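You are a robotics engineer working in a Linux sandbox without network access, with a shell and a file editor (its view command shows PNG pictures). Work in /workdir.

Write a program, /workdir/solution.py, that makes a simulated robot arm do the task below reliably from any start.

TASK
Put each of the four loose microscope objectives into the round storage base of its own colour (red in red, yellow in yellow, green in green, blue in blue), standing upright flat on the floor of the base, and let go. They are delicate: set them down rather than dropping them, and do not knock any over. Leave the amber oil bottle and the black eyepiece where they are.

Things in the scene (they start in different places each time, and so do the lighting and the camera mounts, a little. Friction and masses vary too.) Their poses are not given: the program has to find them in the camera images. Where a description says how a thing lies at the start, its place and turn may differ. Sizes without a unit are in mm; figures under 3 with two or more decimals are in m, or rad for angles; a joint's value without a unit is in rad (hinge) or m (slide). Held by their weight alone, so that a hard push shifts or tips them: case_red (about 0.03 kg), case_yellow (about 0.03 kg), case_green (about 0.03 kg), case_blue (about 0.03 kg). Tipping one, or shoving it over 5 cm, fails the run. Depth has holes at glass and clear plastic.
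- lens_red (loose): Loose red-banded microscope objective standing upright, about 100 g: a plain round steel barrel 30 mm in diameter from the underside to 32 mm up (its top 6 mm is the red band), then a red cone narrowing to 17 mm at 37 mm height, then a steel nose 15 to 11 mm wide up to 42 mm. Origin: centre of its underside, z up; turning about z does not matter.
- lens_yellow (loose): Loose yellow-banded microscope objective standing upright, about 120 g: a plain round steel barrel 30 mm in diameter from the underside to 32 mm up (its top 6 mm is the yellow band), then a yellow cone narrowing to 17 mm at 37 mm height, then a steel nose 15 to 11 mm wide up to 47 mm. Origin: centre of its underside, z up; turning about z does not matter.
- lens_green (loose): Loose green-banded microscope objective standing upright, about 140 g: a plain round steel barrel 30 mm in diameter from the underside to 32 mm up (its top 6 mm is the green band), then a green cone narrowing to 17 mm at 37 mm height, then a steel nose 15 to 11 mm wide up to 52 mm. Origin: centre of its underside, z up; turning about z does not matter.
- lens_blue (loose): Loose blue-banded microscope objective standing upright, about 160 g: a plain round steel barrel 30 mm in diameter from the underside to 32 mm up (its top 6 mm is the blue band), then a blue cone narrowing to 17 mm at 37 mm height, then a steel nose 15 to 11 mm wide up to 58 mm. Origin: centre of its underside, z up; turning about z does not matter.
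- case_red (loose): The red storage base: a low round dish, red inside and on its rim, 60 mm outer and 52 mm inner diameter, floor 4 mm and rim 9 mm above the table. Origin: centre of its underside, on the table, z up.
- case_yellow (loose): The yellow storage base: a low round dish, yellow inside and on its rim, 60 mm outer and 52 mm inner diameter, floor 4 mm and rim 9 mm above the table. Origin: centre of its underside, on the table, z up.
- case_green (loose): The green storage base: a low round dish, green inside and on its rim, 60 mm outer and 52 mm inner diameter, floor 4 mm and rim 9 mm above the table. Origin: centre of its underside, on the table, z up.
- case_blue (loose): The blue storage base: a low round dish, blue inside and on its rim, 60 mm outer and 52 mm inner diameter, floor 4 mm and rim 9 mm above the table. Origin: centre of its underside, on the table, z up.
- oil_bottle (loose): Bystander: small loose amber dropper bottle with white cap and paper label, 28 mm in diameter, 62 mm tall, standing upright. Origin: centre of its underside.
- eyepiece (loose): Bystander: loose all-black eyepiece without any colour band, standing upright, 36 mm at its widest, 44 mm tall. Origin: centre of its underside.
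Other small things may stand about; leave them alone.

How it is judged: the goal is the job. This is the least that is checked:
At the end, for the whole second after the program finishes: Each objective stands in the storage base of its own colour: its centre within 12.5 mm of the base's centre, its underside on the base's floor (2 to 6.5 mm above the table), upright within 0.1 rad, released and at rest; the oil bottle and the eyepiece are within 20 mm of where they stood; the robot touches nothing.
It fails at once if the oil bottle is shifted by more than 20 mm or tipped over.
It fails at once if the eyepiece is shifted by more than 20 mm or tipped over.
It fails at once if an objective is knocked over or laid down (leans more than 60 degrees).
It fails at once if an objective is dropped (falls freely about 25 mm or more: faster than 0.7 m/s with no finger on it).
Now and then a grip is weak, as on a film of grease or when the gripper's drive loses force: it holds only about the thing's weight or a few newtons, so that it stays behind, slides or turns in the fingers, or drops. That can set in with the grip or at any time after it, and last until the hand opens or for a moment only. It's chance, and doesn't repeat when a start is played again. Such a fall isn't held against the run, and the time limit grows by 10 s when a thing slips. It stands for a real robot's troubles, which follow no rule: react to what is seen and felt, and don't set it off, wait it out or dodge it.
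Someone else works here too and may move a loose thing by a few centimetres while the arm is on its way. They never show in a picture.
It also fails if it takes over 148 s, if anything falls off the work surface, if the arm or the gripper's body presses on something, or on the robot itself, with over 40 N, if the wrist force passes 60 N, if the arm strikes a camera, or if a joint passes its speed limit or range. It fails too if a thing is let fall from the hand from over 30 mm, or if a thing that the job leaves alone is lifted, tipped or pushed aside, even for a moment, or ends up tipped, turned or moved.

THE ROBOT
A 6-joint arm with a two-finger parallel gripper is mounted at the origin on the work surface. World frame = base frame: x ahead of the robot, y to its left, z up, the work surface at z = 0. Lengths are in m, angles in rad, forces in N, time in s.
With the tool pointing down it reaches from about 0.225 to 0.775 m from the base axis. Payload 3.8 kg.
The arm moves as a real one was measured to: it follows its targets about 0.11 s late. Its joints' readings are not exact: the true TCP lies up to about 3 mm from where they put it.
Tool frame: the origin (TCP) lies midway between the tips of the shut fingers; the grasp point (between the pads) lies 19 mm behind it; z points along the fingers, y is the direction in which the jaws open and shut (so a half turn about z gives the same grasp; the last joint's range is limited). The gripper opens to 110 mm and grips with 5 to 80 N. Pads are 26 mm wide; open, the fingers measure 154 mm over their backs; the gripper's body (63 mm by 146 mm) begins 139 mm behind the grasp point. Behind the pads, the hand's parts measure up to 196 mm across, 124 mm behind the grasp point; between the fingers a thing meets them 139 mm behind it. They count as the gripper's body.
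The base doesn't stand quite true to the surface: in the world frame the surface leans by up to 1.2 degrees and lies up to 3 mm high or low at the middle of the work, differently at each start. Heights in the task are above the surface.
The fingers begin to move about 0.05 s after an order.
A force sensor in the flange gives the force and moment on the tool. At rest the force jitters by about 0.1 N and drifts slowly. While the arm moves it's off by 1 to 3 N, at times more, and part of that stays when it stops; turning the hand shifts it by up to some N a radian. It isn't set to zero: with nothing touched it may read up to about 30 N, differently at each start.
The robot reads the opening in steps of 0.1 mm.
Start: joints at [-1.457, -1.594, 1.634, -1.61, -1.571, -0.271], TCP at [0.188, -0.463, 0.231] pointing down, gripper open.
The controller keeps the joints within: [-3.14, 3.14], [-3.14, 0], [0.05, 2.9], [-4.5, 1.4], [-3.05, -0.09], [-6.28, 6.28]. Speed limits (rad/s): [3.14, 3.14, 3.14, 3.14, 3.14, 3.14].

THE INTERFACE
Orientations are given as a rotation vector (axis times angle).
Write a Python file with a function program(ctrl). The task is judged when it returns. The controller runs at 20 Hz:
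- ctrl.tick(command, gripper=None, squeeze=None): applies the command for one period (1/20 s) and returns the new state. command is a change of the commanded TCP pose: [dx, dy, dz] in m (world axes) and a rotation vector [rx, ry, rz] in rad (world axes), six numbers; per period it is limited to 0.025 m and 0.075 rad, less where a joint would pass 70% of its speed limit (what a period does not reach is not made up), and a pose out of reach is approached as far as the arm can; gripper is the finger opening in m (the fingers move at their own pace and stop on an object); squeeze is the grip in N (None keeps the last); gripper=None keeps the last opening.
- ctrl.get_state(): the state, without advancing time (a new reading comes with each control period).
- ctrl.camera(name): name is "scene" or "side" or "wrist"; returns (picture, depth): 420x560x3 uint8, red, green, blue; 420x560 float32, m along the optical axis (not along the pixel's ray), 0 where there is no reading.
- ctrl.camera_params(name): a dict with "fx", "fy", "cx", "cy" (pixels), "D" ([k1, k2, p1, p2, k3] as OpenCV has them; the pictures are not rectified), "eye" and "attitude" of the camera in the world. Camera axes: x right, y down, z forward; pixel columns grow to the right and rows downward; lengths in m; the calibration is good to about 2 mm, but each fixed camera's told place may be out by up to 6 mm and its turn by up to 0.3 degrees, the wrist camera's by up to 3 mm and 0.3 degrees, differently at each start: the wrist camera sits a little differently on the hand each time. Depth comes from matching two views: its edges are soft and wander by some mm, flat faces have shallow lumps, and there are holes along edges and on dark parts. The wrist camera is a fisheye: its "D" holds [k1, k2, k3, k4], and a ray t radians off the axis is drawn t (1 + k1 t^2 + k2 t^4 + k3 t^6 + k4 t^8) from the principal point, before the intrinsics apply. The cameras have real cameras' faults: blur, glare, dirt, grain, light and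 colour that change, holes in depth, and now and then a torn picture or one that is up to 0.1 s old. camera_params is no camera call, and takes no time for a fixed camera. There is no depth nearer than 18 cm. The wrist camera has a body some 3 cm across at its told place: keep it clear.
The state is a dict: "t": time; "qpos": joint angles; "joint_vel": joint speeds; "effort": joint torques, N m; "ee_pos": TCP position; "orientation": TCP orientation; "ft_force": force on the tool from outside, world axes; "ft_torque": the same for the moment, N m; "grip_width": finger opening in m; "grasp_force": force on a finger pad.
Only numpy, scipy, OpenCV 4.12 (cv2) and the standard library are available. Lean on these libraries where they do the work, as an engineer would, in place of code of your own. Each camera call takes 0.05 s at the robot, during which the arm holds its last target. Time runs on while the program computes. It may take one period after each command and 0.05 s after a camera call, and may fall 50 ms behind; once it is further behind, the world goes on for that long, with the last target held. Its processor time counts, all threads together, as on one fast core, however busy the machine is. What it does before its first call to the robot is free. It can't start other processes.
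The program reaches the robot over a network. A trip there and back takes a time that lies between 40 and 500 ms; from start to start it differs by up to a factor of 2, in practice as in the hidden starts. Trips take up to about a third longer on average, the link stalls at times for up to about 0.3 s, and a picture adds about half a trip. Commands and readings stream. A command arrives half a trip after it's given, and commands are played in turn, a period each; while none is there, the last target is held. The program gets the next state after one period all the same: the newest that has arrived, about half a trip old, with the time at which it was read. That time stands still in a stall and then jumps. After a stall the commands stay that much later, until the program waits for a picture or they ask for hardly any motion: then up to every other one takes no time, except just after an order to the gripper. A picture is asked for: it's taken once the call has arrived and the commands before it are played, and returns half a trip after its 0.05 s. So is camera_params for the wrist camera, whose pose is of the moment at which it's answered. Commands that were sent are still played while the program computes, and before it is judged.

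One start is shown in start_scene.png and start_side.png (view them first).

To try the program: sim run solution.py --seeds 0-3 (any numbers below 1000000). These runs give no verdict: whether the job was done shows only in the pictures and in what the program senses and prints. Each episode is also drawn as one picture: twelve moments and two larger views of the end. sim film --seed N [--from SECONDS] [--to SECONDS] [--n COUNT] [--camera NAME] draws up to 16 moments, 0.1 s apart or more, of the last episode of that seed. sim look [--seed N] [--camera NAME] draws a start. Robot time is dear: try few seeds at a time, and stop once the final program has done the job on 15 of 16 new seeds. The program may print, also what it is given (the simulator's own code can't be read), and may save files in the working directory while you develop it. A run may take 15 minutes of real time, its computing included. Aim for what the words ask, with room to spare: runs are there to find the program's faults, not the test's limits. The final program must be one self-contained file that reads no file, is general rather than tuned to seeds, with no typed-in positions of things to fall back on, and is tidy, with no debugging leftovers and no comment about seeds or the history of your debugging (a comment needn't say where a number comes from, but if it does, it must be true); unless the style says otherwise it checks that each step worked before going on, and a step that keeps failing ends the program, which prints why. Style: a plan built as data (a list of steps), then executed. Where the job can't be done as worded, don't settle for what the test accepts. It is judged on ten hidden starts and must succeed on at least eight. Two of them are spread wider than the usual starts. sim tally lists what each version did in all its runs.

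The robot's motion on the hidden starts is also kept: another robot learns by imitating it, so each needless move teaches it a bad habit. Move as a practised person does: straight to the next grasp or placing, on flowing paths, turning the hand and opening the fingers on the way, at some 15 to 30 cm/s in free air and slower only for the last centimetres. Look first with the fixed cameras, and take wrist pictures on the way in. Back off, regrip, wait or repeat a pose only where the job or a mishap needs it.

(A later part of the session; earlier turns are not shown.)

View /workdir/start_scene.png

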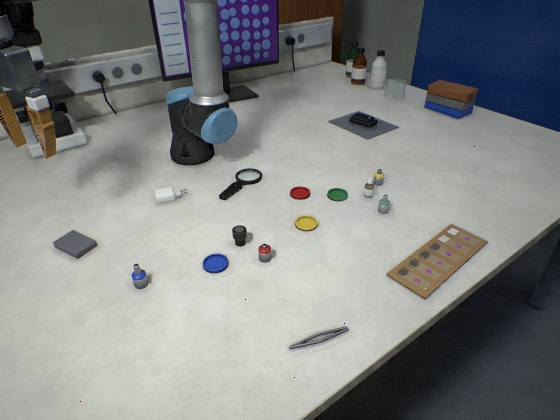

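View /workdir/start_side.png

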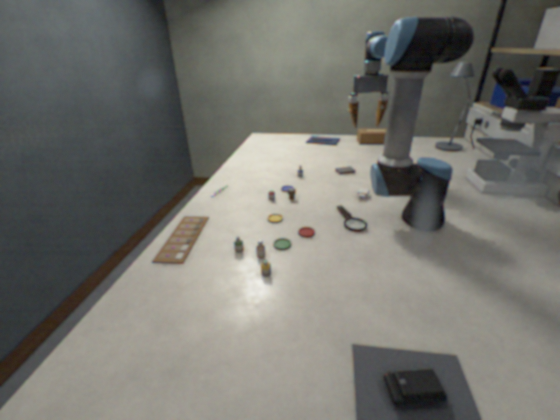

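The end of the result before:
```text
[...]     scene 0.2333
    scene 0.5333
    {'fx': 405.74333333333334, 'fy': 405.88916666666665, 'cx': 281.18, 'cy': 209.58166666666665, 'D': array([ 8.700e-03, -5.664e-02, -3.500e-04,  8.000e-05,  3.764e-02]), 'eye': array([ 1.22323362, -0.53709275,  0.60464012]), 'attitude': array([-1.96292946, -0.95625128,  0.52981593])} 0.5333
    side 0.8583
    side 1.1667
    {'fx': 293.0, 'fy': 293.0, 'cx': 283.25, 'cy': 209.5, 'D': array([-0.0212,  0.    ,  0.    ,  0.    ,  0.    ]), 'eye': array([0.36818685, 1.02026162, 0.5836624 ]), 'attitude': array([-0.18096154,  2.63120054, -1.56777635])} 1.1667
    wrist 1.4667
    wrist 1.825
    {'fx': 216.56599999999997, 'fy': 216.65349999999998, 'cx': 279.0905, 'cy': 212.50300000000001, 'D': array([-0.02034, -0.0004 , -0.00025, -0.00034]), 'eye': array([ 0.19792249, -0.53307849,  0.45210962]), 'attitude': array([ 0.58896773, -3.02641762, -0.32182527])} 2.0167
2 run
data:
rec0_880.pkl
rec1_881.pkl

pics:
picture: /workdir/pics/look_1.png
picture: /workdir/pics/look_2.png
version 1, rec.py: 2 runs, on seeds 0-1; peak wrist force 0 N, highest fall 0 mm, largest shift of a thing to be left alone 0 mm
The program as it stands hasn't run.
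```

```bash
cd /workdir; cat > v.py <<'E'
import pickle,cv2,numpy as np,glob
for k,f in enumerate(sorted(glob.glob('data/rec*'))):
    o=pickle.load(open(f,'rb'))
    rows=[]
    for n in('scene','side','wrist'):
        im,d=o[n][0]
        dd=cv2.applyColorMap(np.clip(d/2*255,0,255).astype(np.uint8),cv2.COLORMAP_TURBO); dd[d==0]=0
        rows.append(np.vstack([im[...,::-1],dd]))
    cv2.imwrite(f'pics/r{k}.png',np.hstack(rows))
    cv2.imwrite(f'pics/z{k}.png',cv2.resize(o['scene'][0][0][130:350,80:480,::-1],None,fx=4,fy=4,interpolation=cv2.INTER_CUBIC))
E
python3 v.py
```

View /workdir/pics/r1.png

View /workdir/pics/z0.png

View /workdir/pics/look_2.png

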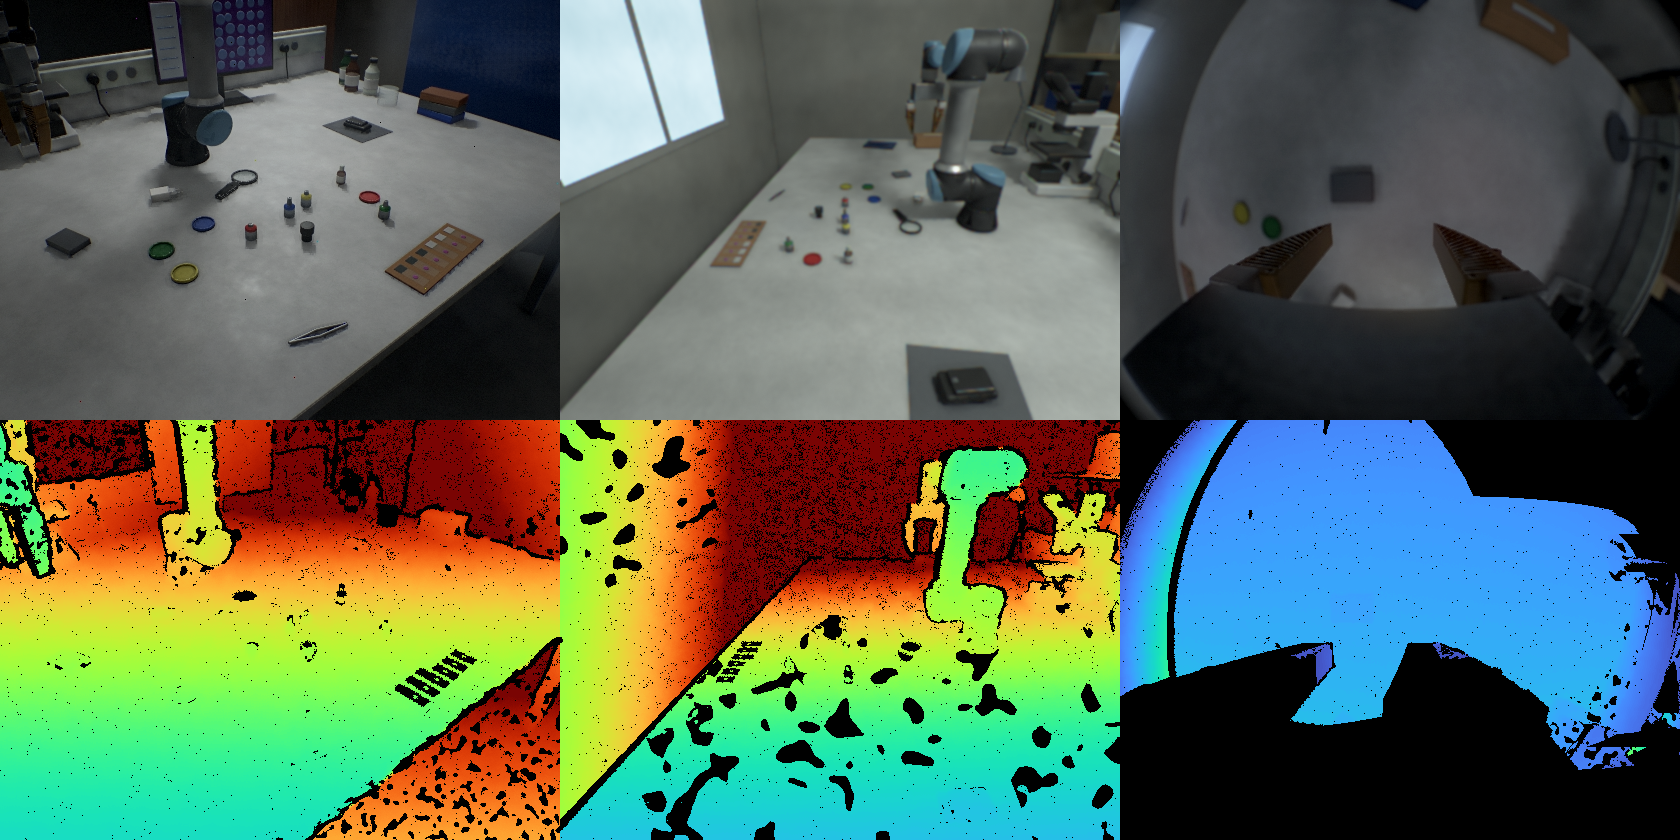

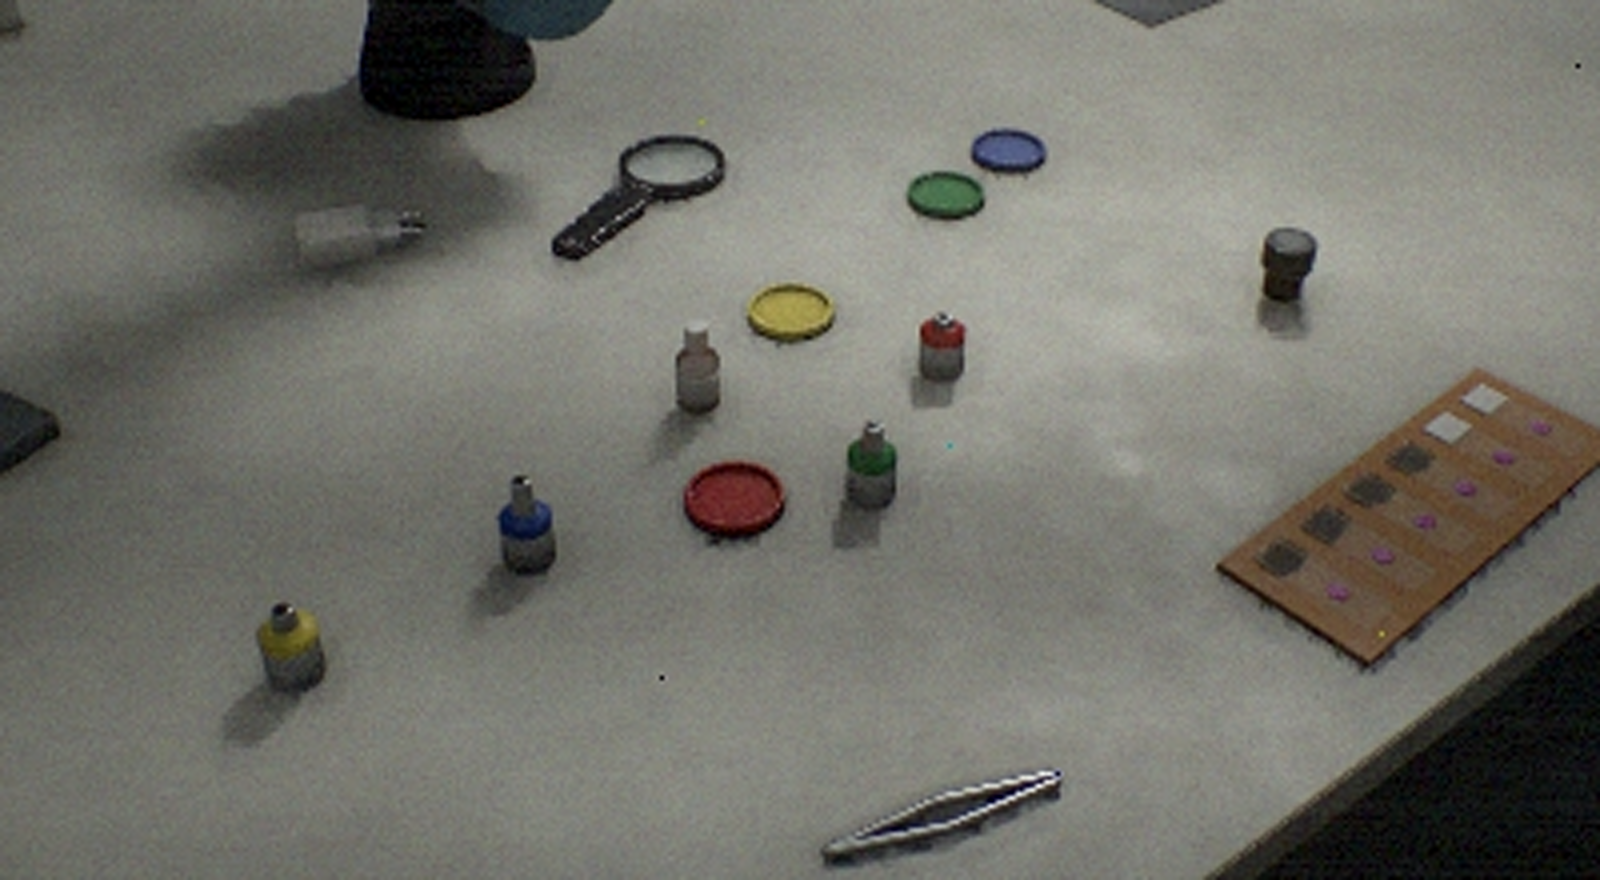

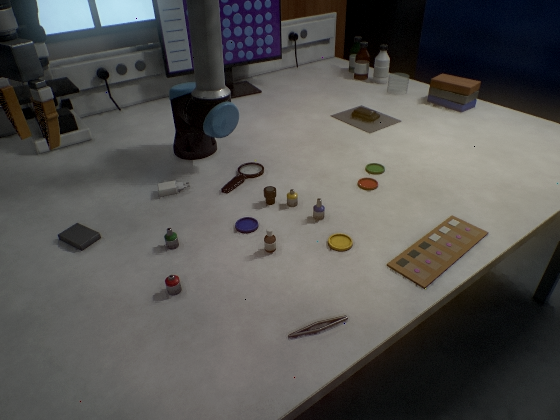

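```bash
cd /workdir; time (for s in $(seq 3 26); do sim look --seed $s >/dev/null; cp pics/look_$s.png data/scene_$s.png; done); python3 -c "
import cv2,numpy as np
ims=[cv2.resize(cv2.imread(f'data/scene_{s}.png')[130:340,90:470],None,fx=1.5,fy=1.5) for s in range(3,27)]
for k in range(2): cv2.imwrite(f'pics/m{k}.png',np.vstack([np.hstack(ims[k*12+i*3:k*12+i*3+3]) for i in range(4)]))"
```

View /workdir/pics/m0.png

View /workdir/pics/m1.png

```text

real	1m40.931s
user	0m1.198s
sys	0m0.443s
```

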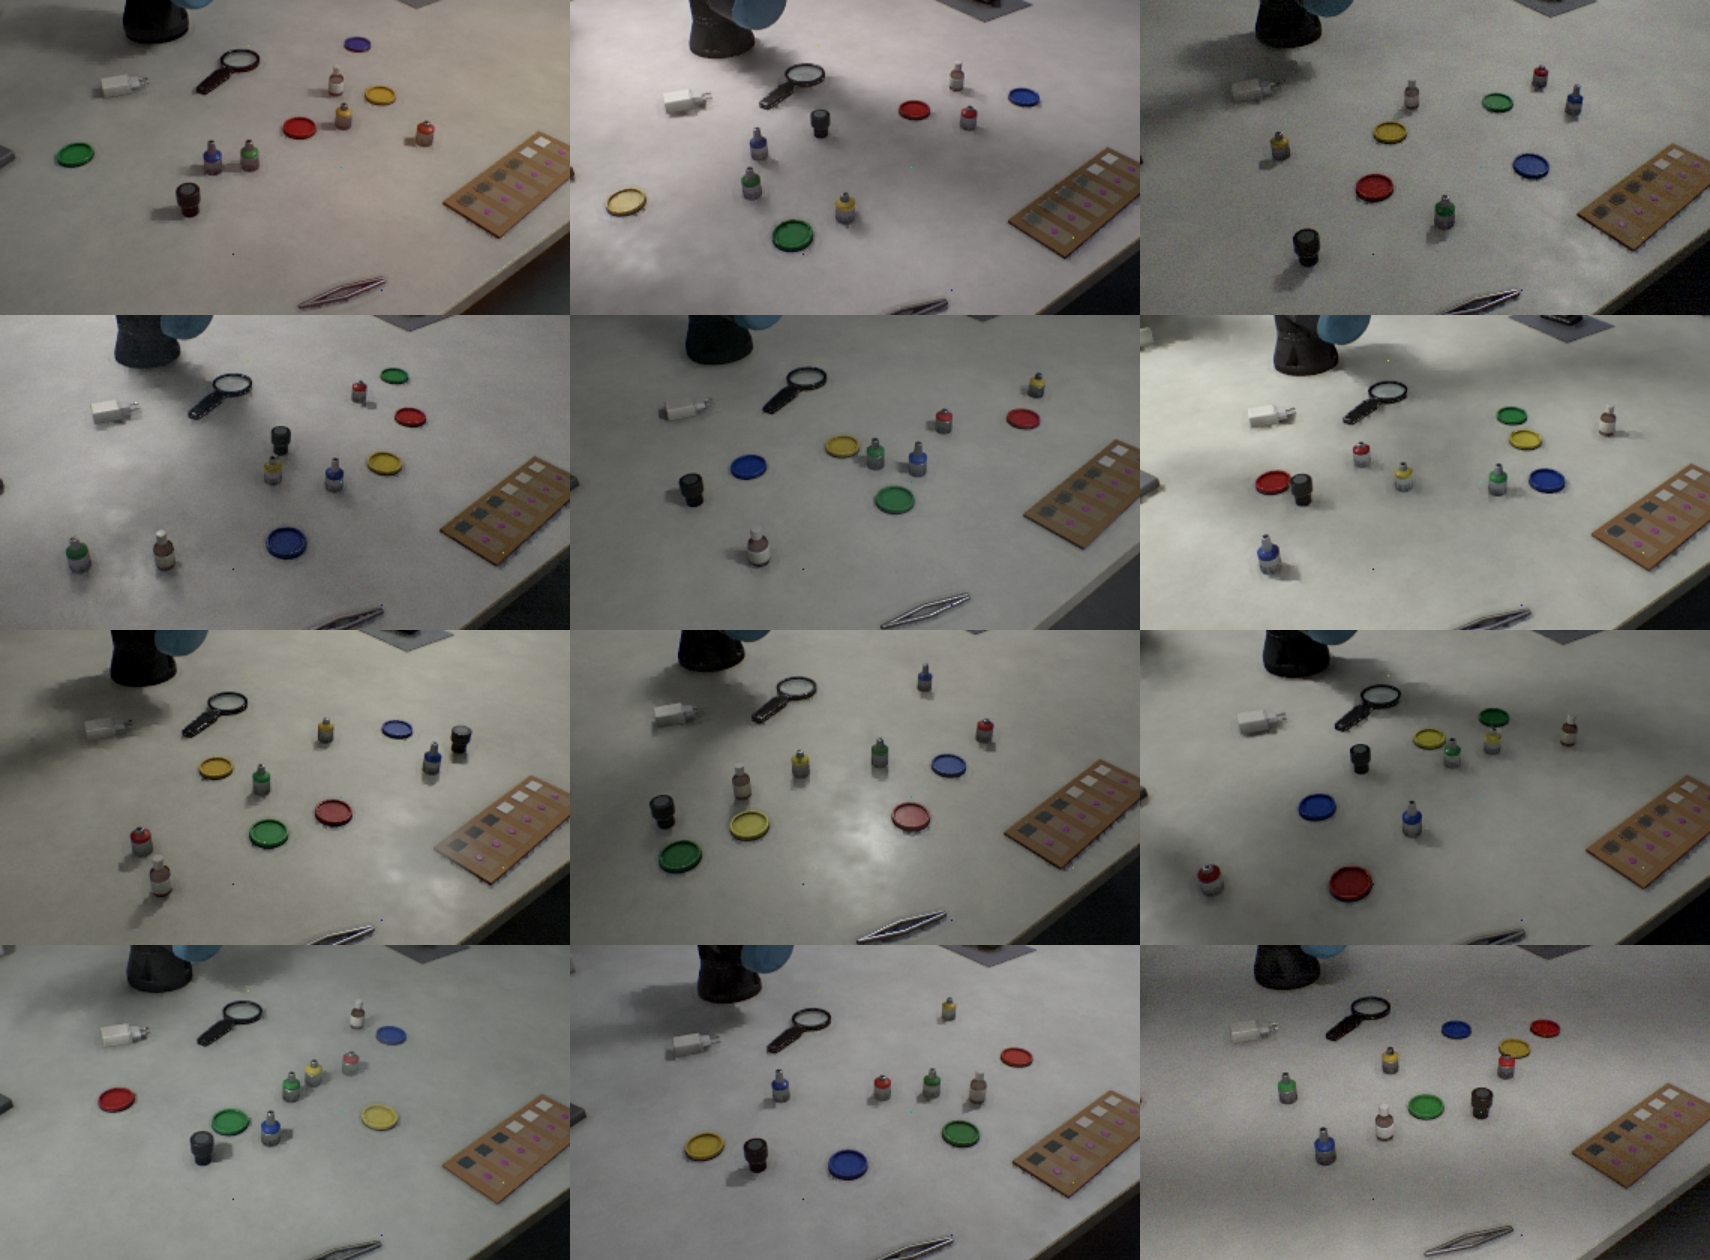

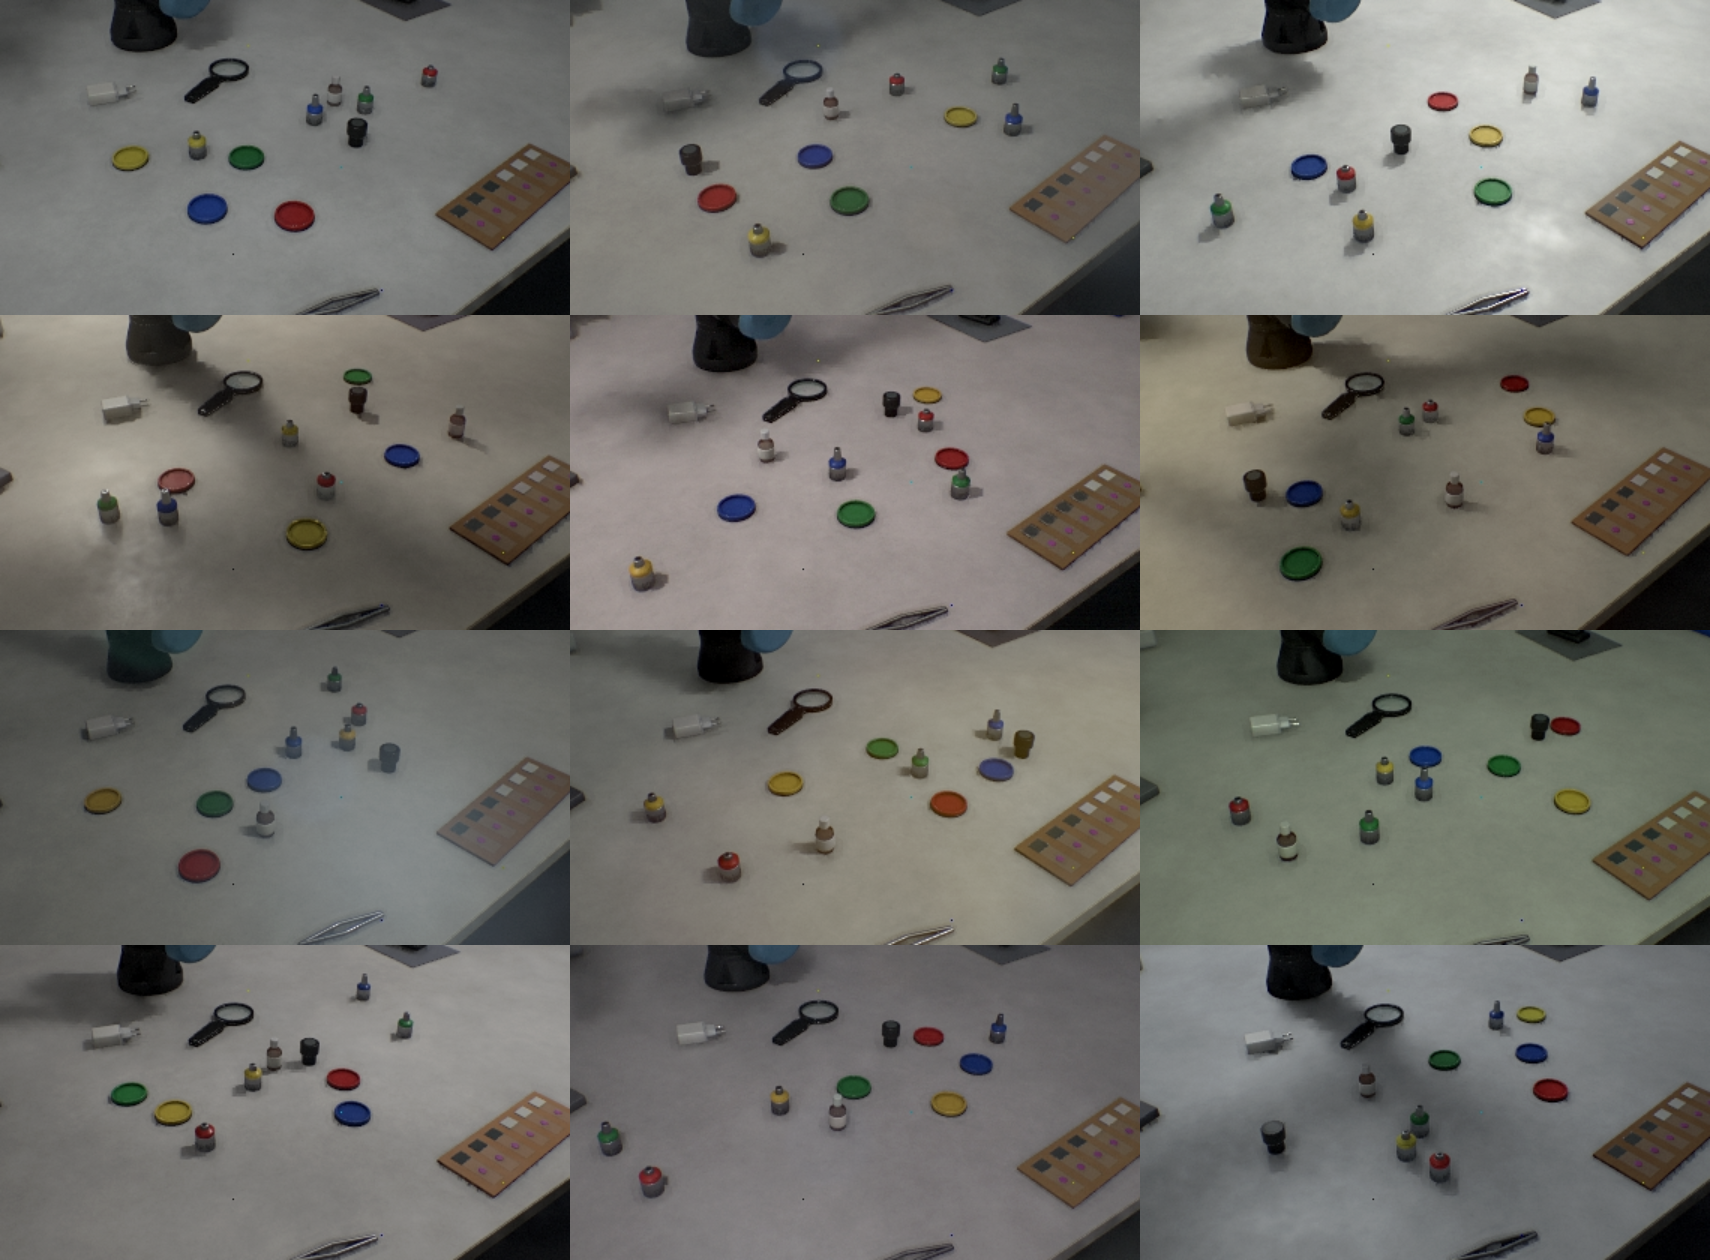

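```bash
cd /workdir; cat > v2.py <<'E'
import pickle,cv2,numpy as np,glob
from scipy.spatial.transform import Rotation as R
def cloud(p,d,fish):
    K=np.array([[p['fx'],0,p['cx']],[0,p['fy'],p['cy']],[0,0,1]])
    u,v=np.meshgrid(np.arange(560.),np.arange(420.)); uv=np.stack([u,v],-1).reshape(-1,1,2)
    n=(cv2.fisheye.undistortPoints if fish else cv2.undistortPoints)(uv,K,np.array(p['D'])).reshape(420,560,2)
    P=np.dstack([n,np.ones((420,560))])*d[...,None]
    return P@R.from_rotvec(p['attitude']).as_matrix().T+p['eye']
rows=[]
for k,f in enumerate(sorted(glob.glob('data/rec*'))):
    o=pickle.load(open(f,'rb'));row=[]
    s=o['s'];Rt=R.from_rotvec(s['orientation']);p=o['wrist_p']
    print('he',Rt.inv().apply(p['eye']-s['ee_pos']),(Rt.inv()*R.from_rotvec(p['attitude'])).as_matrix().round(3))
    for n in('scene','side','wrist'):
      for j in (1,0):
        im,d=o[n][j];P=cloud(o[n+'_p'],d,n=='wrist')
        m=(d>0)&(abs(P[...,2])<.04)&(P[...,0]>.25)&(P[...,0]<.75)&(abs(P[...,1])<.4)
        if n=='wrist': m=(d>0)&(abs(P[...,2])<.04)&(np.hypot(P[...,0]-.2,P[...,1]+.5)<.3)
        Q=P[m];w=np.ones(len(Q),bool)
        for i in range(5):
            A=np.c_[Q[:,0]-.5,Q[:,1],np.ones(len(Q))];c=np.linalg.lstsq(A[w],Q[w,2],rcond=None)[0];r=Q[:,2]-A@c;w=abs(r)<2.5*r[w].std()
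        print(n,c.round(4),r[w].std())
      h=P[...,2]-(c[0]*(P[...,0]-.5)+c[1]*P[...,1]+c[2])
      hh=cv2.applyColorMap(np.clip((h+.01)/.06*255,0,255).astype(np.uint8),cv2.COLORMAP_TURBO);hh[d==0]=0
      if n!='wrist': hh=cv2.resize(hh[130:340,130:410],None,fx=2,fy=2,interpolation=0)
      row.append(hh)
    rows.append(np.hstack(row))
cv2.imwrite('pics/h.png',np.vstack(rows))
E
python3 v2.py
```

View /workdir/pics/h.png

```text
he [-0.06839096 -0.01666532 -0.22100004] [[ 0.     0.978  0.211]
 [-1.     0.001 -0.001]
 [-0.001 -0.211  0.978]]
scene [-0.0064  0.0151  0.009 ] 0.0022932645750385378
scene [-0.006   0.0157  0.0091] 0.0022554234751690793
side [-0.003   0.0123 -0.0045] 0.002652436745894332
side [-0.0036  0.0123 -0.0046] 0.0025717926970427927
wrist [0.0034 0.0091 0.0048] 0.0009982334919024284
wrist [0.0035 0.009  0.0048] 0.0010070178722352433
he [-0.06839597 -0.01665298 -0.22099656] [[ 0.     0.978  0.211]
 [-1.     0.    -0.001]
 [-0.001 -0.211  0.978]]
scene [-0.0161  0.0024 -0.0015] 0.0022201430872262444
scene [-0.0176  0.0023 -0.0014] 0.002275273051528247
side [-0.0209 -0.0045 -0.0047] 0.0025297838484739815
side [-0.019  -0.0032 -0.005 ] 0.002572834818935642
wrist [-0.0156 -0.0041 -0.0003] 0.0009829434710017656
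wrist [-0.0158 -0.0038 -0.0002] 0.0009891703615179704
```

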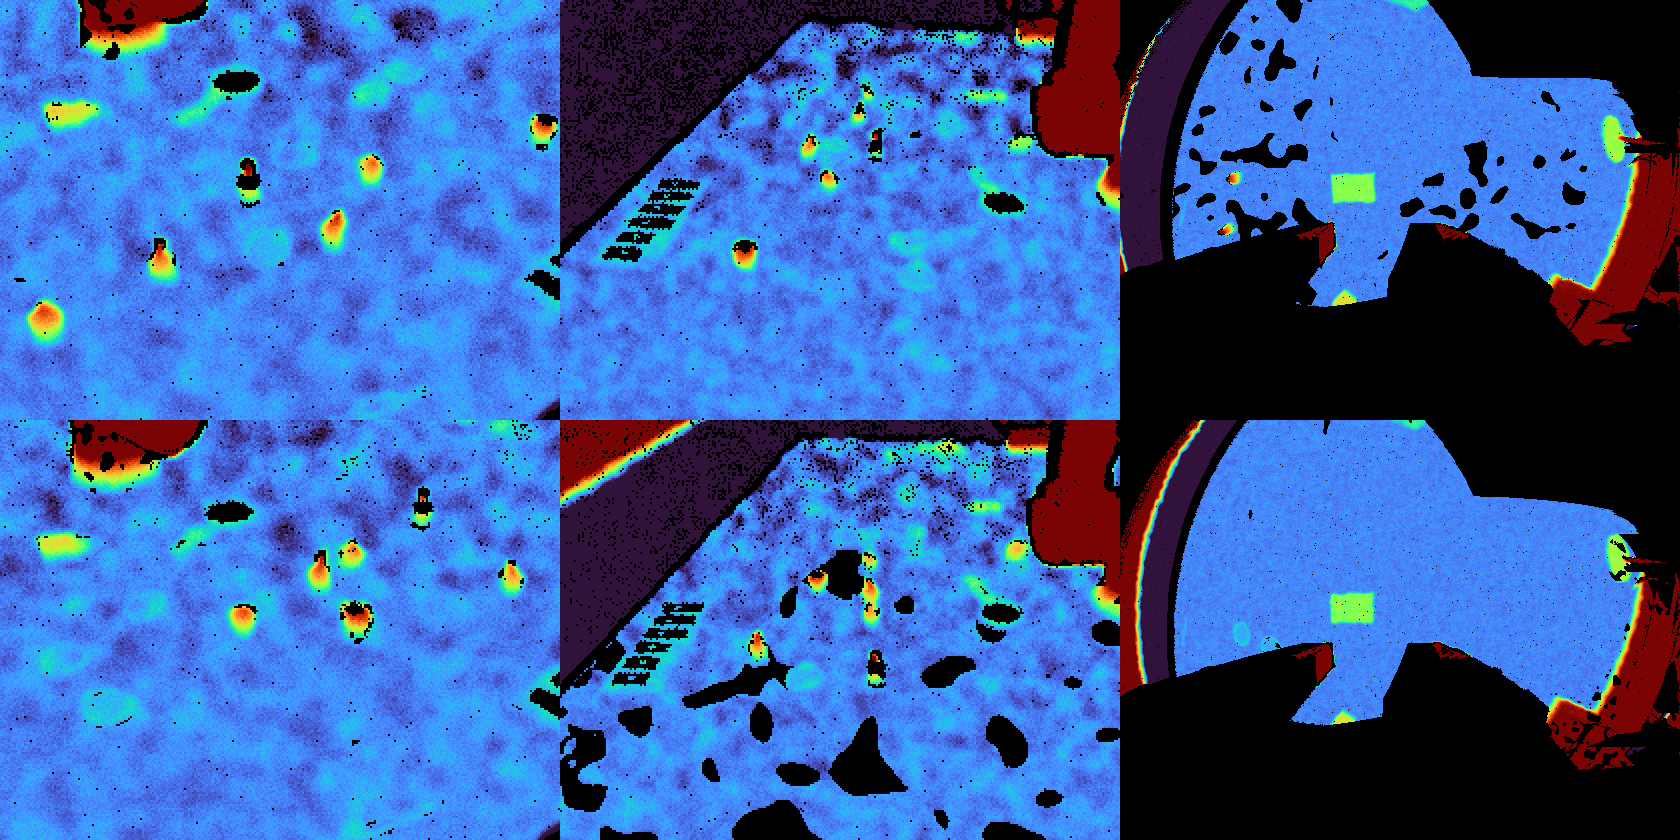

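```bash
cd /workdir; cat > p0.py <<'E'
import pickle,cv2,numpy as np,glob
from scipy.spatial.transform import Rotation as R
o=pickle.load(open(sorted(glob.glob('data/rec*'))[0],'rb'));p=o['scene_p']
K=np.array([[p['fx'],0,p['cx']],[0,p['fy'],p['cy']],[0,0,1]]);Rc=R.from_rotvec(p['attitude']).as_matrix()
outs=[];H=[]
for s in range(3,27):
    im=cv2.imread(f'data/scene_{s}.png')[...,::-1].astype(np.float32)
    B=cv2.resize(cv2.medianBlur(cv2.resize(im.astype(np.uint8),None,fx=.25,fy=.25,interpolation=cv2.INTER_AREA),15),(560,420)).astype(np.float32)+1
    r=cv2.GaussianBlur(im,(0,0),.7)/B
    a=r[...,0]-.5*(r[...,1]+r[...,2]);b=.866*(r[...,1]-r[...,2])
    c=np.hypot(a,b)/(.3+.7*r.max(2));h=np.degrees(np.arctan2(b,a))%360
    m=(c>.17).astype(np.uint8);m[:150]=0;m[330:]=0;m[:,:90]=0;m[:,:][:,420:]=0
    n,l,st,ce=cv2.connectedComponentsWithStats(m)
    row=[]
    for i in range(1,n):
        if 12<st[i,4]<600:
            k=l==i;row.append((int(np.degrees(np.arctan2(b[k].sum(),a[k].sum()))+30)%360-30,int(st[i,4]),round(float(np.percentile(c[k],75)),2)))
    print(s,sorted(row))
E
python3 p0.py
```

```text
3 [(-22, 32, 0.23), (-6, 24, 0.2), (-2, 193, 0.23), (1, 124, 0.26), (1, 301, 0.74), (4, 25, 0.22), (9, 13, 0.25), (9, 31, 0.24), (11, 159, 0.44), (20, 49, 0.39), (30, 565, 0.34), (40, 86, 0.47), (44, 242, 0.61), (108, 61, 0.33), (131, 317, 0.52), (243, 79, 0.44), (254, 141, 0.45), (278, 19, 0.38)]
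4 [(-4, 65, 0.53), (0, 233, 0.71), (23, 344, 0.26), (34, 588, 0.34), (46, 382, 0.31), (49, 107, 0.49), (120, 52, 0.27), (132, 441, 0.4), (229, 204, 0.57), (236, 58, 0.31), (284, 19, 0.38)]
5 [(-6, 50, 0.49), (0, 386, 0.67), (14, 22, 0.23), (35, 599, 0.33), (46, 84, 0.5), (46, 278, 0.57), (132, 188, 0.33), (134, 85, 0.36), (227, 63, 0.44), (229, 327, 0.46), (254, 18, 0.26), (260, 17, 0.28)]
6 [(-3, 51, 0.49), (-1, 220, 0.66), (18, 60, 0.2), (35, 582, 0.35), (48, 81, 0.48), (50, 304, 0.59), (132, 145, 0.42), (134, 94, 0.31), (206, 14, 0.26), (206, 37, 0.26), (229, 86, 0.45), (229, 474, 0.5), (283, 20, 0.4)]
7 [(-3, 68, 0.54), (-3, 256, 0.65), (31, 322, 0.26), (49, 291, 0.54), (50, 62, 0.48), (138, 367, 0.38), (140, 67, 0.35), (227, 84, 0.48), (227, 339, 0.66)]
8 [(-4, 65, 0.53), (0, 318, 0.66), (14, 29, 0.21), (21, 219, 0.25), (27, 16, 0.19), (28, 420, 0.34), (52, 81, 0.47), (53, 252, 0.58), (134, 192, 0.47), (135, 67, 0.37), (205, 17, 0.23), (229, 324, 0.59), (233, 115, 0.43)]
9 [(-3, 106, 0.54), (-3, 348, 0.4), (8, 38, 0.22), (9, 14, 0.19), (29, 35, 0.22), (29, 160, 0.23), (31, 68, 0.23), (41, 36, 0.2), (42, 19, 0.2), (44, 58, 0.45), (44, 277, 0.55), (132, 66, 0.38), (132, 384, 0.38), (229, 69, 0.44), (232, 196, 0.36), (234, 19, 0.28)]
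10 [(-2, 67, 0.49), (-2, 376, 0.32), (56, 78, 0.46), (57, 429, 0.48), (127, 43, 0.25), (133, 472, 0.42), (207, 28, 0.25), (208, 31, 0.24), (230, 273, 0.41), (232, 44, 0.36), (239, 44, 0.23), (278, 20, 0.38)]
11 [(-3, 128, 0.59), (-1, 563, 0.67), (17, 45, 0.28), (30, 512, 0.36), (56, 255, 0.64), (57, 76, 0.52), (132, 191, 0.49), (135, 56, 0.39), (209, 21, 0.19), (228, 102, 0.55), (228, 384, 0.67), (270, 20, 0.39)]
12 [(-4, 50, 0.36), (-2, 329, 0.68), (11, 16, 0.2), (28, 527, 0.35), (51, 344, 0.46), (52, 76, 0.45), (133, 67, 0.39), (134, 348, 0.42), (206, 39, 0.28), (227, 102, 0.54), (229, 202, 0.48), (280, 22, 0.38)]
13 [(3, 17, 0.2), (4, 75, 0.57), (4, 239, 0.59), (13, 144, 0.26), (20, 16, 0.19), (31, 484, 0.31), (47, 48, 0.41), (48, 408, 0.6), (112, 50, 0.29), (119, 321, 0.36), (201, 21, 0.2), (231, 430, 0.54), (232, 66, 0.42), (241, 13, 0.26), (272, 16, 0.29)]
14 [(0, 31, 0.2), (0, 218, 0.83), (5, 34, 0.22), (11, 17, 0.24), (18, 44, 0.22), (28, 21, 0.19), (31, 25, 0.23), (34, 48, 0.27), (37, 315, 0.63), (45, 79, 0.54), (121, 318, 0.46), (126, 72, 0.41), (214, 20, 0.22), (214, 34, 0.26), (229, 206, 0.66), (230, 116, 0.51), (271, 18, 0.4)]
15 [(-3, 55, 0.59), (-2, 455, 0.68), (13, 67, 0.23), (54, 94, 0.52), (54, 344, 0.61), (133, 50, 0.4), (135, 298, 0.44), (202, 24, 0.23), (206, 26, 0.27), (226, 76, 0.57), (227, 455, 0.63), (285, 18, 0.4)]
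16 [(-3, 53, 0.54), (1, 403, 0.62), (10, 26, 0.2), (29, 389, 0.31), (52, 132, 0.46), (52, 254, 0.54), (121, 340, 0.33), (136, 40, 0.33), (225, 65, 0.2), (229, 74, 0.49), (235, 298, 0.52), (283, 13, 0.27)]
17 [(-2, 92, 0.53), (-1, 208, 0.54), (14, 13, 0.19), (17, 44, 0.25), (32, 258, 0.27), (47, 265, 0.42), (48, 118, 0.47), (129, 329, 0.3), (132, 94, 0.37), (204, 15, 0.19), (227, 49, 0.34), (227, 327, 0.52), (235, 13, 0.26), (249, 18, 0.24), (281, 13, 0.26)]
18 [(-2, 83, 0.55), (0, 314, 0.35), (6, 29, 0.21), (16, 89, 0.23), (25, 112, 0.2), (30, 415, 0.34), (52, 64, 0.46), (54, 479, 0.57), (100, 58, 0.24), (120, 143, 0.4), (215, 24, 0.23), (231, 303, 0.63), (234, 91, 0.4), (235, 23, 0.25)]
19 [(-1, 60, 0.57), (-1, 283, 0.66), (7, 14, 0.19), (38, 591, 0.32), (45, 149, 0.48), (46, 183, 0.59), (127, 349, 0.43), (129, 67, 0.37), (230, 380, 0.58), (231, 72, 0.46), (279, 20, 0.37)]
20 [(-2, 61, 0.59), (0, 189, 0.78), (9, 56, 0.22), (12, 83, 0.39), (27, 156, 0.25), (30, 160, 0.3), (38, 18, 0.23), (48, 105, 0.55), (48, 231, 0.62), (130, 490, 0.48), (132, 50, 0.39), (204, 81, 0.26), (210, 22, 0.23), (210, 29, 0.24), (230, 355, 0.7), (236, 72, 0.51), (272, 19, 0.42), (278, 21, 0.38)]
21 [(-11, 40, 0.35), (-8, 468, 0.46), (42, 45, 0.3), (43, 340, 0.53), (150, 29, 0.27), (151, 297, 0.3), (201, 19, 0.19), (205, 15, 0.19), (206, 27, 0.2), (217, 20, 0.18), (222, 75, 0.36), (224, 304, 0.43)]
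22 [(4, 139, 0.61), (16, 96, 0.24), (17, 371, 0.64), (18, 262, 0.3), (27, 68, 0.25), (31, 19, 0.22), (36, 564, 0.33), (43, 16, 0.2), (45, 187, 0.45), (46, 103, 0.55), (47, 332, 0.6), (93, 69, 0.33), (93, 241, 0.4), (237, 245, 0.43), (238, 42, 0.34), (277, 17, 0.33)]
23 [(-2, 106, 0.62), (0, 211, 0.76), (22, 58, 0.23), (26, 49, 0.22), (30, 427, 0.37), (35, 105, 0.26), (49, 84, 0.55), (49, 354, 0.63), (130, 259, 0.5), (131, 88, 0.42), (201, 17, 0.29), (225, 274, 0.72), (226, 97, 0.61)]
24 [(-3, 100, 0.57), (-2, 268, 0.67), (18, 14, 0.19), (28, 494, 0.32), (50, 81, 0.46), (50, 355, 0.6), (133, 292, 0.48), (136, 36, 0.31), (206, 16, 0.26), (206, 31, 0.24), (227, 335, 0.58), (230, 38, 0.36), (267, 16, 0.34)]
25 [(-4, 138, 0.59), (-2, 228, 0.71), (34, 65, 0.21), (34, 489, 0.34), (46, 95, 0.52), (46, 343, 0.59), (133, 280, 0.46), (137, 92, 0.4), (212, 32, 0.24), (227, 261, 0.61), (228, 65, 0.51), (276, 17, 0.41)]
26 [(-2, 126, 0.66), (-1, 301, 0.74), (14, 43, 0.26), (30, 425, 0.38), (57, 118, 0.56), (57, 179, 0.59), (132, 205, 0.41), (134, 73, 0.41), (197, 15, 0.22), (227, 227, 0.59), (228, 48, 0.41), (234, 22, 0.24)]
```

```bash
cd /workdir; cat > solution.py <<'E'
"""Put four microscope objectives into the storage bases of their own colours.

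The fixed cameras give a first map of the table, from which the plan (a list of steps) is
built. Each grasp and each placing is aimed with one wrist picture taken on the way in, and the
objective is set down by touch. Lengths are in m, angles in rad, forces in N.
"""
import itertools
from collections import Counter, namedtuple

import cv2
import numpy as np
from scipy.spatial.transform import Rotation

cv2.setNumThreads(1)

# The things.
LENS_HEIGHT = {"red": 0.042, "yellow": 0.047, "green": 0.052, "blue": 0.058}
COLOURS = tuple(LENS_HEIGHT)
LENS_RADIUS = 0.015
BAND_HEIGHT = 0.031
BASE_RADIUS = 0.030
BASE_FLOOR = 0.004
BASE_RIM = 0.009
# Hue in degrees at which each colour begins to count, counts fully (from, to), and ends.
HUES = {"red": (-45, -25, 18, 30), "yellow": (26, 36, 68, 84),
        "green": (72, 88, 165, 190), "blue": (195, 215, 265, 290)}

# The hand. Heights are those of the fingertips above the table.
OPENING = 0.056
SQUEEZE = 15.0
PAD_HALF_WIDTH = 0.013
FINGER_THICKNESS = 0.022
GRIP_HEIGHT = 0.013
LOOK_HEIGHT = 0.078
ARCH = 0.018
REACH = (0.225, 0.775)

# Motion.
PERIOD = 0.05
FREE_SPEED = 0.28
VERTICAL_SPEED = 0.20
TURN_SPEED = 1.0
TOUCH_FORCE = 4.0
BUMP_FORCE = 12.0
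MAX_TRIES = 4

Step = namedtuple("Step", "action colour")
Match = namedtuple("Match", "xy fit strength seen")


class StepFailed(Exception):
    """A step did not work; the message says why."""


def circle(radius, z, centre=(0.0, 0.0)):
    a = np.linspace(0, 2 * np.pi, 32, endpoint=False)
    return np.c_[centre[0] + radius * np.cos(a), centre[1] + radius * np.sin(a), np.full(32, z)]


def fill_hull(image, points, value):
    hull = cv2.convexHull(np.round(points * 16).astype(np.int32))
    cv2.fillConvexPoly(image, hull, value, shift=4)


def grow(mask, radius):
    disc = cv2.getStructuringElement(cv2.MORPH_ELLIPSE, (2 * radius + 1, 2 * radius + 1))
    return cv2.dilate(mask.astype(np.uint8), disc) > 0


class Optics:
    """A camera's intrinsics, with the ray of every pixel."""

    def __init__(self, params, fisheye):
        self.model = cv2.fisheye if fisheye else cv2
        self.K = np.array([[params["fx"], 0, params["cx"]], [0, params["fy"], params["cy"]], [0, 0, 1]])
        self.D = np.asarray(params["D"], float)
        pixels = np.dstack(np.meshgrid(np.arange(0.0, 560, 2), np.arange(0.0, 420, 2)))
        rays = self.model.undistortPoints(pixels.reshape(-1, 1, 2), self.K, self.D)
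        rays = np.clip(rays, -5, 5).reshape(pixels.shape).astype(np.float32)
        rays = cv2.warpAffine(rays, np.eye(2, 3) * 2, (560, 420), borderMode=cv2.BORDER_REPLICATE)
        self.rays = np.dstack([rays, np.ones((420, 560), np.float32)])

    def project(self, points):
        zero = np.zeros(3)
        return self.model.projectPoints(points.reshape(-1, 1, 3), zero, zero, self.K, self.D)[0][:, 0]


class View:
    """One picture, with the table plane, and the height and colour of every pixel."""

    def __init__(self, optics, eye, attitude, picture, depth, centre, radius):
        self.optics, self.eye, self.R = optics, np.asarray(eye, float), attitude.as_matrix()
        self.picture = picture
        self.points = cv2.transform(optics.rays * depth[..., None], np.c_[self.R, self.eye])
        self.measured = depth > 0
        self.free = np.ones(depth.shape, bool)
        self.plane = self._fit_table(centre, radius)
        a, b, c = self.plane
        self.height = cv2.transform(self.points, np.array([[-a, -b, 1, -c]]))
        self._chroma = self._hue = None

    def _fit_table(self, centre, radius):
        p = self.points[::4, ::4][self.measured[::4, ::4]].astype(float)
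        p = p[(np.abs(p[:, 2]) < 0.035) & (np.linalg.norm(p[:, :2] - centre, axis=1) < radius)]
        if len(p) < 100:
            raise StepFailed("the table does not show in the depth picture")
        design = np.c_[p[:, :2], np.ones(len(p))]
        keep = np.ones(len(p), bool)
        for _ in range(5):
            plane = np.linalg.lstsq(design[keep], p[keep, 2], rcond=None)[0]
            error = np.abs(p[:, 2] - design @ plane)
            keep = error <= 3 * np.median(error)
        return plane

    def table(self, xy):
        return float(self.plane @ [xy[0], xy[1], 1])

    def project(self, points):
        return self.optics.project((points - self.eye) @ self.R)

    def hide(self, solids, margin):
        """Leave out the pixels covered by convex solids, each given as world points."""
        mask = np.zeros(self.free.shape, np.uint8)
        for solid in solids:
            fill_hull(mask, self.project(solid), 1)
        self.free &= ~grow(mask, margin)

    def tint(self, colour):
        """How strongly each pixel shows the colour, with the table around it taken as white."""
        if self._hue is None:
            small = self.picture[4::8, 4::8].copy()
            free = self.free[4::8, 4::8]
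            flat = (self.measured & (np.abs(self.height) < 0.01))[4::8, 4::8]
            small[~free] = np.median(small[free & flat], axis=0)
            white = cv2.resize(cv2.medianBlur(small, 13).astype(np.float32), self.free.shape[::-1])
            ratio = cv2.GaussianBlur(self.picture.astype(np.float32), (0, 0), 0.7) / (white + 1)
            r, g, b = cv2.split(ratio)
            chroma, hue = cv2.cartToPolar(r - 0.5 * (g + b), 0.866 * (g - b), angleInDegrees=True)
            self._chroma = chroma / (0.4 + 0.6 * cv2.max(r, cv2.max(g, b)))
            self._hue = (hue / 2).astype(np.uint8)
        weight = np.interp(2.0 * np.arange(256) + 1, HUES[colour], (0, 1, 1, 0), period=360)
        return self._chroma * cv2.LUT(self._hue, weight.astype(np.float32))

    def _from_above(self, images, corner, cells, step, height):
        """Resample images onto a square grid that lies at a height above the table."""
        a, b, _ = self.plane
        origin = np.r_[corner, self.table(corner) + height] - self.eye
        to_camera = self.R.T @ np.c_[[step, 0, a * step], [0, step, b * step], origin]
        maps = self.optics.model.initUndistortRectifyMap(
            self.optics.K, self.optics.D, np.linalg.inv(to_camera), np.eye(3), (cells, cells), cv2.CV_32FC1)
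        return [cv2.remap(image.astype(np.float32), *maps, cv2.INTER_LINEAR) for image in images]

    def _template(self, kind, colour, xy, step, height):
        """The thing's coloured outline on that grid, and the area over which it is compared."""
        half, fine = int(0.05 / step), 3
        eye = self.eye - np.r_[xy, self.table(xy)]

        def draw(image, rings, value):
            p = np.vstack([circle(*ring) for ring in rings])
            flat = eye[:2] + (p[:, :2] - eye[:2]) * (eye[2] - height) / (eye[2] - p[:, 2:])
            fill_hull(image, (flat / step + half + 0.5) * fine - 0.5, value)

        size = 2 * half + 1
        coloured, body = np.zeros((2, size * fine, size * fine), np.float32)
        if kind == "base":
            draw(coloured, [(BASE_RADIUS, BASE_RIM)], 1)
            body = coloured
        else:
            draw(body, [(LENS_RADIUS, 0), (LENS_RADIUS, 0.032), (0.0085, 0.037)], 1)
            draw(coloured, [(LENS_RADIUS, 0.026), (LENS_RADIUS, 0.032), (0.0085, 0.037)], 1)
            draw(coloured, [(0.0075, 0.037), (0.0055, LENS_HEIGHT[colour])], 0)
        coloured, body = (cv2.resize(m, (size, size), interpolation=cv2.INTER_AREA) for m in (coloured, body))
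        area = grow(body > 0.5, int(0.010 / step)).astype(np.float32)
        return cv2.GaussianBlur(coloured, (0, 0), 0.0015 / step) * area, area

    def matches(self, kind, colour, near, radius, step=0.001, count=1):
        """The best places for an objective or a base within a radius, by normalised correlation."""
        tint, free = self.tint(colour), self.free
        if kind == "base":
            height = BASE_RIM
            free = free & ~(self.measured & (self.height > 0.024))
        else:
            height = BAND_HEIGHT
            tint = tint * grow(~self.measured | (self.height > 0.014), 1)
        template, area = self._template(kind, colour, near, step, height)
        span = int(radius / step)
        border = span + len(area) // 2
        x, w = self._from_above([tint, free], near - border * step, 2 * border + 1, step, height)

        def total(image, kernel):
            return cv2.matchTemplate(image, kernel, cv2.TM_CCORR)

        n = total(w, area) + 1e-3
        sum_x, sum_t = total(w * x, area), total(w, template)
        covariance = total(w * x, template) - sum_x * sum_t / n
        var_x = np.maximum(total(w * x * x, area) - sum_x ** 2 / n, 1e-4 * n)
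        var_t = np.maximum(total(w, template ** 2) - sum_t ** 2 / n, 1e-2 * n)
        fit, strength = covariance / np.sqrt(var_x * var_t), covariance / var_t
        seen = sum_t / template.sum()
        score = fit * np.clip(strength / 0.15, 0, 1) * np.clip(seen / 0.25, 0, 1)
        found = []
        for _ in range(count):
            col, row = cv2.minMaxLoc(score)[3]
            xy = near + (np.array([col, row]) - span) * step
            found.append(Match(xy, fit[row, col], strength[row, col], seen[row, col]))
            cv2.circle(score, (col, row), int(0.03 / step), -1, -1)
        return found

    def tall_points(self):
        """Where things that could meet a finger stand, as x, y."""
        tall = self.free & self.measured & (self.height > 0.02) & (self.height < 0.08)
        tall = cv2.morphologyEx(tall.astype(np.uint8), cv2.MORPH_OPEN, np.ones((2, 2), np.uint8)) > 0
        return self.points[tall][:, :2].astype(float)
E
cat > p1.py <<'E'
import pickle,cv2,numpy as np,glob,time
from solution import *
for f in sorted(glob.glob('data/rec*')):
  o=pickle.load(open(f,'rb'))
  for n in('scene','side'):
    p=o[n+'_p'];t=time.time();op=Optics(p,False);t1=time.time()
    v=View(op,p['eye'],Rotation.from_rotvec(p['attitude']),*o[n][0],np.array([.5,0]),.35);t2=time.time()
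    for c in COLOURS:
      for k in('base','lens'):
        ms=v.matches(k,c,np.array([.5,0]),.5,.004,3)
        ms=[v.matches(k,c,m.xy,.012)[0] for m in ms]
        print(n,k,c,*['%s %.2f %.2f %.2f|'%(m.xy.round(3),m.fit,m.strength,m.seen) for m in ms])
    print(t1-t,t2-t1,time.time()-t2)
E
python3 p1.py
```

```text
scene base red [ 0.602 -0.114] 0.97 0.48 1.00| [-0.001  0.057] 0.84 0.06 0.20| [0.856 0.308] 0.43 0.07 1.00|
scene lens red [0.57  0.075] 0.97 0.41 1.00| [0.869 0.092] 0.60 0.11 1.00| [0.856 0.303] 0.49 0.11 1.00|
scene base yellow [0.468 0.026] 0.95 0.37 1.00| [0.887 0.154] 0.39 0.09 1.00| [0.887 0.187] 0.39 0.10 1.00|
scene lens yellow [ 0.569 -0.373] 0.97 0.48 1.00| [0.895 0.091] 0.67 0.12 1.00| [0.888 0.187] 0.44 0.10 1.00|
scene base green [0.413 0.215] 0.94 0.20 1.00| [ 0.97  -0.192] 0.33 0.05 1.00| [0.005 0.027] 0.62 0.05 0.13|
scene lens green [ 0.639 -0.041] 0.96 0.23 1.00| [ 0.976 -0.218] 0.50 0.10 1.00| [0.416 0.177] 0.54 0.05 1.00|
scene base blue [0.39  0.301] 0.95 0.27 1.00| [0.927 0.172] 0.50 0.18 1.00| [0.93 0.1 ] 0.48 0.16 1.00|
scene lens blue [ 0.565 -0.232] 0.97 0.41 1.00| [0.008 0.062] 0.62 0.10 1.00| [-0.003 -0.08 ] 0.37 0.08 1.00|
0.018156766891479492 0.011100053787231445 1.2199935913085938
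side base red [ 0.601 -0.108] 0.89 0.38 1.00| [0.585 0.039] 0.54 0.08 0.71| [0.856 0.344] 0.52 0.07 1.00|
side lens red [0.575 0.07 ] 0.91 0.32 1.00| [0.832 0.353] 0.68 0.14 1.00| [0.836 0.263] 0.49 0.09 1.00|
side base yellow [0.466 0.033] 0.92 0.35 1.00| [ 0.586 -0.434] 0.52 0.12 0.83| [ 0.585 -0.42 ] 0.50 0.11 0.83|
side lens yellow [ 0.576 -0.379] 0.75 0.23 1.00| [ 0.574 -0.364] 0.60 0.19 1.00| [0.866 0.272] 0.59 0.07 1.00|
side base green [0.41  0.222] 0.92 0.27 1.00| [0.409 0.236] 0.55 0.17 1.00| [ 0.945 -0.321] 0.36 0.04 1.00|
side lens green [ 0.642 -0.045] 0.82 0.15 1.00| [ 0.924 -0.222] 0.56 0.07 1.00| [0.407 0.242] 0.41 0.05 1.00|
side base blue [0.387 0.307] 0.94 0.40 1.00| [ 0.123 -0.186] 0.78 0.08 0.26| [ 0.578 -0.284] 0.57 0.10 0.77|
side lens blue [ 0.571 -0.24 ] 0.83 0.22 1.00| [ 0.134 -0.145] 0.51 0.11 1.00| [-0.002 -0.461] 0.76 0.07 1.00|
0.012946844100952148 0.00727081298828125 0.9795641899108887
scene base red [0.58  0.285] 0.95 0.40 1.00| [0.87  0.332] 0.54 0.08 1.00| [0.869 0.091] 0.51 0.07 1.00|
scene lens red [ 0.522 -0.089] 0.97 0.40 1.00| [0.862 0.304] 0.51 0.10 1.00| [0.875 0.088] 0.67 0.11 1.00|
scene base yellow [ 0.55  -0.286] 0.97 0.43 1.00| [0.896 0.135] 0.40 0.09 1.00| [0.898 0.11 ] 0.32 0.07 1.00|
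scene lens yellow [0.49 0.12] 0.97 0.31 1.00| [0.903 0.099] 0.49 0.09 1.00| [0.897 0.131] 0.39 0.08 1.00|
scene base green [ 0.444 -0.294] 0.96 0.29 1.00| [0.646 0.275] 0.40 0.05 0.69| [0.972 0.125] 0.40 0.04 1.00|
scene lens green [0.664 0.248] 0.94 0.22 1.00| [0.965 0.189] 0.55 0.05 1.00| [0.967 0.113] 0.55 0.04 1.00|
scene base blue [ 0.408 -0.162] 0.95 0.36 1.00| [0.933 0.166] 0.49 0.19 1.00| [0.932 0.095] 0.46 0.19 1.00|
scene lens blue [0.504 0.048] 0.94 0.31 1.00| [0.016 0.113] 0.54 0.10 1.00| [0.968 0.312] 0.56 0.07 1.00|
0.016747474670410156 0.008652687072753906 1.1174602508544922
side base red [0.572 0.294] 0.94 0.49 1.00| [ 0.524 -0.13 ] 0.60 0.11 0.80| [0.861 0.339] 0.61 0.08 1.00|
side lens red [ 0.519 -0.092] 0.87 0.28 1.00| [0.835 0.351] 0.65 0.12 1.00| [0.85  0.136] 0.50 0.08 1.00|
side base yellow [ 0.54  -0.279] 0.84 0.26 1.00| [0.492 0.085] 0.60 0.12 0.76| [ 0.011 -0.142] 0.66 0.06 0.25|
side lens yellow [0.487 0.115] 0.87 0.33 1.00| [ 0.035 -0.119] 0.53 0.06 1.00| [-0.004 -0.403] 0.84 0.04 1.00|
side base green [ 0.435 -0.287] 0.83 0.20 1.00| [0.677 0.217] 0.52 0.04 0.69| [ 0.945 -0.312] 0.44 0.02 1.00|
side lens green [0.665 0.243] 0.91 0.18 1.00| [0.926 0.332] 0.68 0.04 1.00| [0.236 0.099] 0.72 0.02 1.00|
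side base blue [ 0.397 -0.153] 0.86 0.33 1.00| [ 0.12  -0.175] 0.83 0.05 0.30| [ 0.397 -0.168] 0.60 0.25 1.00|
side lens blue [0.499 0.044] 0.84 0.27 1.00| [ 0.04  -0.453] 0.80 0.07 1.00| [0.926 0.265] 0.76 0.05 1.00|
0.013683080673217773 0.00696253776550293 0.8737571239471436
```

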